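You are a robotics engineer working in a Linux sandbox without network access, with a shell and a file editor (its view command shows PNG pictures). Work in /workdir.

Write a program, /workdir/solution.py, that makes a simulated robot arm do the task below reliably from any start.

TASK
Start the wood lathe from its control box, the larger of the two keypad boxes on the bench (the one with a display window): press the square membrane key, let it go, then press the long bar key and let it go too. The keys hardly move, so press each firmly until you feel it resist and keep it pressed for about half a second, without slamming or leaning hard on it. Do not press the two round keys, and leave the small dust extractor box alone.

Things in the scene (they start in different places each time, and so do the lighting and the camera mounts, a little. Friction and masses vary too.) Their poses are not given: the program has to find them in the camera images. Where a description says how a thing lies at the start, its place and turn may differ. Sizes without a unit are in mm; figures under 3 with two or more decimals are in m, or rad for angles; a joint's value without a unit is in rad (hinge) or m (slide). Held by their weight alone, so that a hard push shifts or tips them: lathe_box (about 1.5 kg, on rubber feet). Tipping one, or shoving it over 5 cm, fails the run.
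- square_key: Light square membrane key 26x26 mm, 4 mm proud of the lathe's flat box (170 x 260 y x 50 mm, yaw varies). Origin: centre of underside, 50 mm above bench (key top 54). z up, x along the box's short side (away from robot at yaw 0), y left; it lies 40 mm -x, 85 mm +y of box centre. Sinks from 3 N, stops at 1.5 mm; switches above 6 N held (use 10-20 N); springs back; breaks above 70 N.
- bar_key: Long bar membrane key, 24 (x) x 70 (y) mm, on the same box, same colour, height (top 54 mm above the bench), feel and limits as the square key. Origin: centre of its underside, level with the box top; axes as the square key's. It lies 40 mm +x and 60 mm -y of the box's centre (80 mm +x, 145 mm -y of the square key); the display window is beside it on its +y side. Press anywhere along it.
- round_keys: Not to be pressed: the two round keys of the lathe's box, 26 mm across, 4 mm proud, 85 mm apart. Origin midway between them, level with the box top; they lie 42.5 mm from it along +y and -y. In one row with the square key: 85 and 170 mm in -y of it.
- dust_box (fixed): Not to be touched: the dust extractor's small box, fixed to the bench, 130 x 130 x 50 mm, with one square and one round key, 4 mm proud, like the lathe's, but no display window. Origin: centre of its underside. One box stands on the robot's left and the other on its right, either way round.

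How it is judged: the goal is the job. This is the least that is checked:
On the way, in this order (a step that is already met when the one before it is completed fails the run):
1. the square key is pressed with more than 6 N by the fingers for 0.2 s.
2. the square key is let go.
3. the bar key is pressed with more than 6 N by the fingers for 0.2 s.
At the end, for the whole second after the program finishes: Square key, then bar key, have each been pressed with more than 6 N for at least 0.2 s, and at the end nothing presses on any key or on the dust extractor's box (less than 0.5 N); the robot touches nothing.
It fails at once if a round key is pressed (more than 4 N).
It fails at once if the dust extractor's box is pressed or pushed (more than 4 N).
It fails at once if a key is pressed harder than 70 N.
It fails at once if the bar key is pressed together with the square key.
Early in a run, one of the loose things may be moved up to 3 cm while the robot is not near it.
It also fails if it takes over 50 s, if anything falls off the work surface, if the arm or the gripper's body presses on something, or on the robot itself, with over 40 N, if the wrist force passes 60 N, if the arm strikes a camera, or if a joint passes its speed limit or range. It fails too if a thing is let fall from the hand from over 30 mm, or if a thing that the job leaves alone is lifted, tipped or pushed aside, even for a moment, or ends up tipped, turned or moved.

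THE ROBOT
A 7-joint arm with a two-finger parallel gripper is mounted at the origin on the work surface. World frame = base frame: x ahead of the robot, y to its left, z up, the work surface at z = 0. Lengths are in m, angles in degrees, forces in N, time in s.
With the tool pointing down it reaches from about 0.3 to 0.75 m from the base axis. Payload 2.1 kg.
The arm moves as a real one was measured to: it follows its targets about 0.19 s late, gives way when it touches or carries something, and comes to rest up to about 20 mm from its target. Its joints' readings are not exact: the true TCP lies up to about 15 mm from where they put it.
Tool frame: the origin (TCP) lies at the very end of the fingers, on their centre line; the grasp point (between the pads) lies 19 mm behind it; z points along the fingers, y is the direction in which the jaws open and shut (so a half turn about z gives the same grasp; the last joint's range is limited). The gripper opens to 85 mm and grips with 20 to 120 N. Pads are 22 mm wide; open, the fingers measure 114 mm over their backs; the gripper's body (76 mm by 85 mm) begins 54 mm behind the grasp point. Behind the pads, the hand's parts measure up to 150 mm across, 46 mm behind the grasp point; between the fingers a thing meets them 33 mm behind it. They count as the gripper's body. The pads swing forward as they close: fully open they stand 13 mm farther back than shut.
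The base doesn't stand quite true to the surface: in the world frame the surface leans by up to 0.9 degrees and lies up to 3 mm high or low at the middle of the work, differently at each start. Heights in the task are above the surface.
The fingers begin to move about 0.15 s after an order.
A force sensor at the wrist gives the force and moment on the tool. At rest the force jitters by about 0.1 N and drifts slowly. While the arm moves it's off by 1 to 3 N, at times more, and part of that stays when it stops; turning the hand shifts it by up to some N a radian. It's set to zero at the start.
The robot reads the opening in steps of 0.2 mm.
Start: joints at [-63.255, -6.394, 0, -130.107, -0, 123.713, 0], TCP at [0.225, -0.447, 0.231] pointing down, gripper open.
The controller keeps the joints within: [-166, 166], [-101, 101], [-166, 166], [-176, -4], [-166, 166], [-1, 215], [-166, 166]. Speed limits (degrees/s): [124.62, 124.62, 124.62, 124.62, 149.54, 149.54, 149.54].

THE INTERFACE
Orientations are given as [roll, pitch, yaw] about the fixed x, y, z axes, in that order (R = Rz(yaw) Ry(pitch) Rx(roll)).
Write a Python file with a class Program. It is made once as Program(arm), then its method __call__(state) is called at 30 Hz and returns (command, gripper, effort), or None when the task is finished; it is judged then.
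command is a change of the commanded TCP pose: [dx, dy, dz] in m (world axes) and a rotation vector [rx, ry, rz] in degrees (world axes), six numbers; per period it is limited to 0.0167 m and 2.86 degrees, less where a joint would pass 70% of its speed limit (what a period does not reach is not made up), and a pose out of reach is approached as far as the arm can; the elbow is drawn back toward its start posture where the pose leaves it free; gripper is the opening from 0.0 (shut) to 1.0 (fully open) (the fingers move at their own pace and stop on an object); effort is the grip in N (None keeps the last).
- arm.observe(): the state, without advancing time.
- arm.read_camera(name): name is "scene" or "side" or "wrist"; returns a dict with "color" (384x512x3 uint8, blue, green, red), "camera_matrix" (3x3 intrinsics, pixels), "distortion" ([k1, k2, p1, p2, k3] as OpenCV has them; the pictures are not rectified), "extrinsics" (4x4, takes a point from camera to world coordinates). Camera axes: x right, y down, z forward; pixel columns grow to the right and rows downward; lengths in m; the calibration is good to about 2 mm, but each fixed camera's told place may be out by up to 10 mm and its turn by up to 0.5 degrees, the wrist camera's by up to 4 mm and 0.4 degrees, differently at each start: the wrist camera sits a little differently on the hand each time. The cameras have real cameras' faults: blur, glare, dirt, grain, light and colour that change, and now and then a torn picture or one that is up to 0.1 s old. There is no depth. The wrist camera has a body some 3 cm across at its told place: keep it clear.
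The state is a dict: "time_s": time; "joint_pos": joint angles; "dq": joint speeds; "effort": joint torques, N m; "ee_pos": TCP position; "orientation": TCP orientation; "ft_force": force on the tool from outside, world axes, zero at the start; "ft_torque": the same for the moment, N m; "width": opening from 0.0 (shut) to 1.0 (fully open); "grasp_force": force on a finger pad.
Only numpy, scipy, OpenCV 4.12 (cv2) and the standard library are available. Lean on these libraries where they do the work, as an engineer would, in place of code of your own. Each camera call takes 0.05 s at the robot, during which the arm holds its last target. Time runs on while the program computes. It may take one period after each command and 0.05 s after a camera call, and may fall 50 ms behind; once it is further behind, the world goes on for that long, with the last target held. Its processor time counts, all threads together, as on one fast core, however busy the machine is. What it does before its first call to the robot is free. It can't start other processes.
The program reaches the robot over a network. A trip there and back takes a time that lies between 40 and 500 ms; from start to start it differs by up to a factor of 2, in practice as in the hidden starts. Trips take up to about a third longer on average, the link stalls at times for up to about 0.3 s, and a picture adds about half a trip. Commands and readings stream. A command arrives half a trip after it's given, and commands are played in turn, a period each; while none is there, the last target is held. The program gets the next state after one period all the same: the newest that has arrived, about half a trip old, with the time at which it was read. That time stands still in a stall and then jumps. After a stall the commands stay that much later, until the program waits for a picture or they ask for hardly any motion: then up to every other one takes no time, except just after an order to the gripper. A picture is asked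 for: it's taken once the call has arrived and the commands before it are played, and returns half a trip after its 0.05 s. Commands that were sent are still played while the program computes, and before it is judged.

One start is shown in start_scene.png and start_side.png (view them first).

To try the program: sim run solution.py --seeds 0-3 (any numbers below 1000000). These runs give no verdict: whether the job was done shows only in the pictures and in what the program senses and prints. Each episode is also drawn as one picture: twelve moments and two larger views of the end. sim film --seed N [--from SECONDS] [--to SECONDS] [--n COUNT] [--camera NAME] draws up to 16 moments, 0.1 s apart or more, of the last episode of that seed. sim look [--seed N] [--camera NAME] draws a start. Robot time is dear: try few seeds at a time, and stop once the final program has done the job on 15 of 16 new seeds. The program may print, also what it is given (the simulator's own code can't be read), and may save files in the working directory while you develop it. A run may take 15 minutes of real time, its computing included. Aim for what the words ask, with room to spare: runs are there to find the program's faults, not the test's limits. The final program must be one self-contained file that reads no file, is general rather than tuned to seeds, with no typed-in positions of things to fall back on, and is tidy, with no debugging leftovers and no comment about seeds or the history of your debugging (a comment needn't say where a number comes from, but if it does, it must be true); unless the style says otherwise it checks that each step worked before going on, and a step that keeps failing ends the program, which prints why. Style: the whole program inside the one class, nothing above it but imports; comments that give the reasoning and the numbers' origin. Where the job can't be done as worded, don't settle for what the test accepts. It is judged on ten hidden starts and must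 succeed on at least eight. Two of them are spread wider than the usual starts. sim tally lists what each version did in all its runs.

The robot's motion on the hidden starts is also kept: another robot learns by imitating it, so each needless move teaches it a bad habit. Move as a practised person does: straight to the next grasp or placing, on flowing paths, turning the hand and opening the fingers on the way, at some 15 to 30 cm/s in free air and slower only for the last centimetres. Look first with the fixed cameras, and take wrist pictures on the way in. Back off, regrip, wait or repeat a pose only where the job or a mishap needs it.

View /workdir/start_scene.png

View /workdir/start_side.png

```bash
cd /workdir; ls -la; sim --help; sim run --help; sim look --help; sim film --help; nproc; python3 -c "import cv2,scipy;print(cv2.__version__,scipy.__version__)"
```

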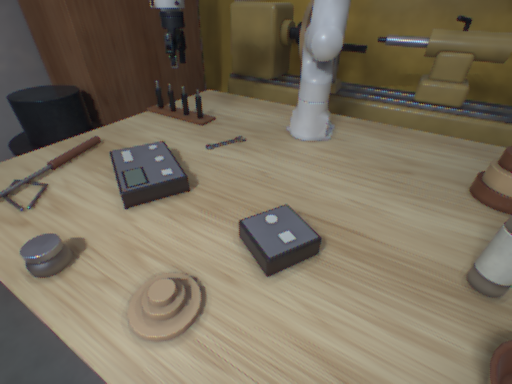

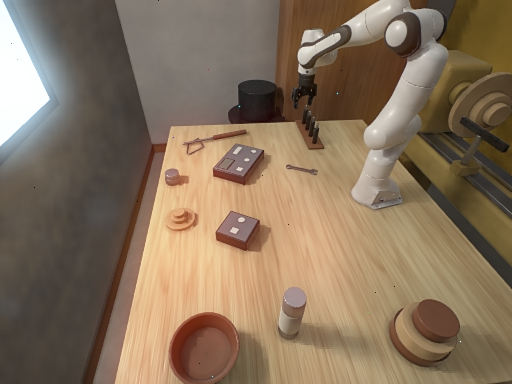

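```text
total 468
drwxr-xr-x  3 agent agent   4096 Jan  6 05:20 .
drwxr-xr-x 23 root  root    4096 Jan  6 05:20 ..
drwxr-xr-x  2 agent agent   4096 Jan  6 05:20 pics
-rw-r--r--  1 agent agent 233821 Jan  1  1970 start_scene.png
-rw-r--r--  1 agent agent 228675 Jan  1  1970 start_side.png
usage: sim [-h] {run,look,film,tally} ...

positional arguments:
  {run,look,film,tally}

options:
  -h, --help            show this help message and exit
usage: sim run [-h] [--seeds SEEDS] [--film] program

positional arguments:
  program

options:
  -h, --help     show this help message and exit
  --seeds SEEDS
  --film
usage: sim look [-h] [--seed SEED] [--camera CAMERA]

options:
  -h, --help       show this help message and exit
  --seed SEED
  --camera CAMERA
usage: sim film [-h] [--seed SEED] [--from START] [--to STOP] [--n N]
                [--camera CAMERA]

options:
  -h, --help       show this help message and exit
  --seed SEED
  --from START
  --to STOP
  --n N
  --camera CAMERA
4
4.12.0 1.16.1
```

```bash
cd /workdir; ls pics; sim look --seed 1; sim look --seed 2 --camera wrist; ls -la pics; sim tally
```

```text
picture: /workdir/pics/look_1.png
picture: /workdir/pics/look_2.png
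total 504
drwxr-xr-x 2 agent agent   4096 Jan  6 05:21 .
drwxr-xr-x 3 agent agent   4096 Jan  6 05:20 ..
-rw-r--r-- 1 agent agent 239707 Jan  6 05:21 look_1.png
-rw-r--r-- 1 agent agent 262996 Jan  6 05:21 look_2.png
no runs yet
```

View /workdir/pics/look_1.png

View /workdir/pics/look_2.png

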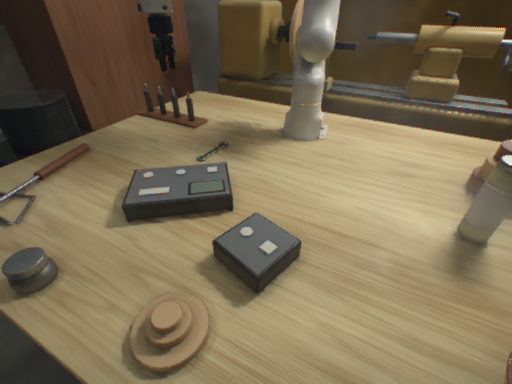

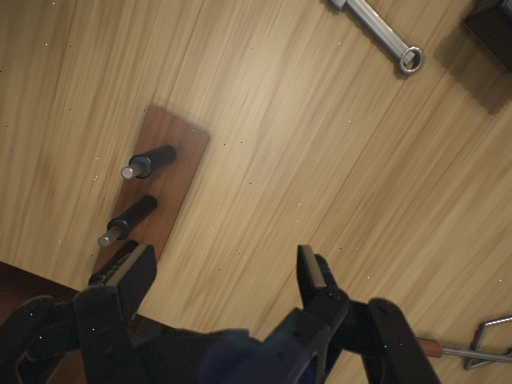

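```bash
cd /workdir; mkdir -p dev data; cat > dev/grab.py <<'E'
import pickle, time, os, numpy as np
class Program:
    def __init__(s, arm):
        s.arm=arm
    def __call__(s, st):
        d={'st':st}
        for n in ('scene','side','wrist'):
            d[n]=s.arm.read_camera(n)
        d['st2']=s.arm.observe()
        k=len([f for f in os.listdir('/workdir/data') if f.startswith('g')])
        pickle.dump(d,open('/workdir/data/g%d_%d.pkl'%(k,os.getpid()),'wb'))
        print(k, st['time_s'], d['st2']['time_s'])
        return None
E
time sim run dev/grab.py --seeds 0-11; ls data
```

```text
seed 0: ran (1.79 s)
  peaks (forces smoothed over 0.04 s; joint_speed as a share of its limit): {'wrist_N': 0.09, 'joint_speed': 0.0}
  printed:
    3 0.0 0.45
seed 1: ran (1.65 s)
  peaks (forces smoothed over 0.04 s; joint_speed as a share of its limit): {'wrist_N': 0.05, 'joint_speed': 0.0}
  printed:
    1 0.0 0.325
seed 2: ran (1.87 s)
  peaks (forces smoothed over 0.04 s; joint_speed as a share of its limit): {'wrist_N': 0.07, 'joint_speed': 0.0}
  printed:
    0 0.0 0.5333
seed 3: ran (1.68 s)
  peaks (forces smoothed over 0.04 s; joint_speed as a share of its limit): {'wrist_N': 0.07, 'joint_speed': 0.0}
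  printed:
    2 0.0 0.3583
seed 4: ran (1.77 s)
  peaks (forces smoothed over 0.04 s; joint_speed as a share of its limit): {'wrist_N': 0.06, 'joint_speed': 0.0}
  printed:
    4 0.0 0.4333
seed 5: ran (1.97 s)
  peaks (forces smoothed over 0.04 s; joint_speed as a share of its limit): {'wrist_N': 0.06, 'joint_speed': 0.0}
  printed:
    7 0.0 0.625
seed 6: ran (1.73 s)
  peaks (forces smoothed over 0.04 s; joint_speed as a share of its limit): {'wrist_N': 0.07, 'joint_speed': 0.0}
  printed:
    5 0.0 0.4
seed 7: ran (1.68 s)
  peaks (forces smoothed over 0.04 s; joint_speed as a share of its limit): {'wrist_N': 0.1, 'joint_speed': 0.0}
  printed:
    6 0.0 0.3583
seed 8: ran (1.77 s)
  peaks (forces smoothed over 0.04 s; joint_speed as a share of its limit): {'wrist_N': 0.05, 'joint_speed': 0.0}
  printed:
    8 0.0 0.4417
seed 9: ran (1.79 s)
  peaks (forces smoothed over 0.04 s; joint_speed as a share of its limit): {'wrist_N': 0.04, 'joint_speed': 0.0}
  printed:
    9 0.0 0.4417
seed 10: ran (1.85 s)
  peaks (forces smoothed over 0.04 s; joint_speed as a share of its limit): {'wrist_N': 0.04, 'joint_speed': 0.0}
  printed:
    10 0.0 0.5083
seed 11: ran (1.68 s)
  peaks (forces smoothed over 0.04 s; joint_speed as a share of its limit): {'wrist_N': 0.06, 'joint_speed': 0.0}
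  printed:
    11 0.0 0.35
12 run
g0_1003.pkl
g10_2372.pkl
g11_2375.pkl
g1_1001.pkl
g2_1004.pkl
g3_1000.pkl
g4_1708.pkl
g5_1714.pkl
g6_1717.pkl
g7_1711.pkl
g8_2366.pkl
g9_2369.pkl

real	0m11.525s
user	0m0.025s
sys	0m0.004s
```

```bash
cd /workdir; cat > dev/show.py <<'E'
import pickle,glob,cv2,numpy as np
np.set_printoptions(precision=4,suppress=True)
fs=sorted(glob.glob('data/g*.pkl'),key=lambda f:int(f[6:].split('_')[0]))
D=[pickle.load(open(f,'rb')) for f in fs]
for n in ('scene','side'):
    ims=[d[n]['color'] for d in D]
    cv2.imwrite(f'pics/all_{n}.png',np.vstack([np.hstack(ims[i:i+4]) for i in range(0,12,4)]))
for d in D[:2]:
    print(d['st'])
    for n in ('scene','side','wrist'):
        print(n,{k:v for k,v in d[n].items() if k!='color'})
E
python3 dev/show.py
```

View /workdir/pics/all_scene.png

View /workdir/pics/all_side.png

```text
{'time_s': 0.0, 'joint_pos': array([ -63.2538,   -6.0333,    0.0004, -130.2587,   -0.0004,  123.6963,
          0.0001]), 'dq': array([ 0.0264,  0.0328,  0.0226, -0.0249,  0.0159,  0.021 ,  0.0178]), 'effort': array([ -0.1941, -27.3306,  -0.3198,  23.3812,   0.5805,   2.7347,
        -0.0205]), 'ee_pos': array([ 0.2242, -0.4448,  0.227 ]), 'orientation': array([179.9996,   0.5291, -63.2532]), 'ft_force': array([0., 0., 0.]), 'ft_torque': array([ 0.0005,  0.0028, -0.0015]), 'grasp_force': 0.0, 'width': 1.0}
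scene {'camera_matrix': array([[265.7067,   0.    , 255.5   ],
       [  0.    , 265.7067, 191.5   ],
       [  0.    ,   0.    ,   1.    ]]), 'distortion': array([0.0016, 0.    , 0.    , 0.    , 0.    ]), 'extrinsics': array([[-0.5238,  0.5149, -0.6786,  0.9839],
       [ 0.8518,  0.3079, -0.4239,  0.3278],
       [-0.0093, -0.8001, -0.5998,  0.4586],
       [ 0.    ,  0.    ,  0.    ,  1.    ]])}
side {'camera_matrix': array([[279.648 ,   0.    , 255.6493],
       [  0.    , 279.648 , 197.2493],
       [  0.    ,   0.    ,   1.    ]]), 'distortion': array([0., 0., 0., 0., 0.]), 'extrinsics': array([[-0.9952,  0.068 , -0.0703,  0.6189],
       [ 0.0978,  0.6848, -0.7221,  0.8861],
       [-0.0009, -0.7256, -0.6882,  0.8674],
       [ 0.    ,  0.    ,  0.    ,  1.    ]])}
wrist {'camera_matrix': array([[245.6533,   0.    , 255.5   ],
       [  0.    , 258.7733, 191.5   ],
       [  0.    ,   0.    ,   1.    ]]), 'distortion': array([0.0112, 0.0008, 0.    , 0.    , 0.    ]), 'extrinsics': array([[ 0.8925,  0.4302,  0.1358,  0.2051],
       [ 0.4511, -0.8511, -0.2685, -0.3656],
       [ 0.0001,  0.3009, -0.9537,  0.3703],
       [ 0.    ,  0.    ,  0.    ,  1.    ]])}
{'time_s': 0.0, 'joint_pos': array([ -63.2544,   -6.0338,    0.0001, -130.2592,    0.0001,  123.6957,
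         -0.0002]), 'dq': array([-0.0323,  0.0038,  0.0266,  0.0141, -0.0006,  0.0115,  0.0116]), 'effort': array([  0.3022, -27.405 ,   0.2226,  23.3577,   0.5865,   2.7278,
        -0.0169]), 'ee_pos': array([ 0.2242, -0.4448,  0.227 ]), 'orientation': array([-179.9999,    0.5298,  -63.2542]), 'ft_force': array([0., 0., 0.]), 'ft_torque': array([ 0.0021, -0.0048,  0.0014]), 'grasp_force': 0.0, 'width': 1.0}
scene {'camera_matrix': array([[265.7067,   0.    , 255.5   ],
       [  0.    , 265.7067, 191.5   ],
       [  0.    ,   0.    ,   1.    ]]), 'distortion': array([0.0016, 0.    , 0.    , 0.    , 0.    ]), 'extrinsics': array([[-0.4724,  0.5065, -0.7213,  0.9769],
       [ 0.8813,  0.2842, -0.3776,  0.3033],
       [ 0.0137, -0.814 , -0.5806,  0.4248],
       [ 0.    ,  0.    ,  0.    ,  1.    ]])}
side {'camera_matrix': array([[279.648 ,   0.    , 255.6493],
       [  0.    , 279.648 , 197.2493],
       [  0.    ,   0.    ,   1.    ]]), 'distortion': array([0., 0., 0., 0., 0.]), 'extrinsics': array([[-0.9894,  0.0997, -0.106 ,  0.6341],
       [ 0.1455,  0.6652, -0.7324,  0.8894],
       [-0.0025, -0.74  , -0.6726,  0.8341],
       [ 0.    ,  0.    ,  0.    ,  1.    ]])}
wrist {'camera_matrix': array([[245.6533,   0.    , 255.5   ],
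       [  0.    , 258.7733, 191.5   ],
       [  0.    ,   0.    ,   1.    ]]), 'distortion': array([0.0112, 0.0008, 0.    , 0.    , 0.    ]), 'extrinsics': array([[ 0.8925,  0.4302,  0.1358,  0.2051],
       [ 0.4511, -0.8511, -0.2685, -0.3656],
       [ 0.0001,  0.3009, -0.9537,  0.3703],
       [ 0.    ,  0.    ,  0.    ,  1.    ]])}
```

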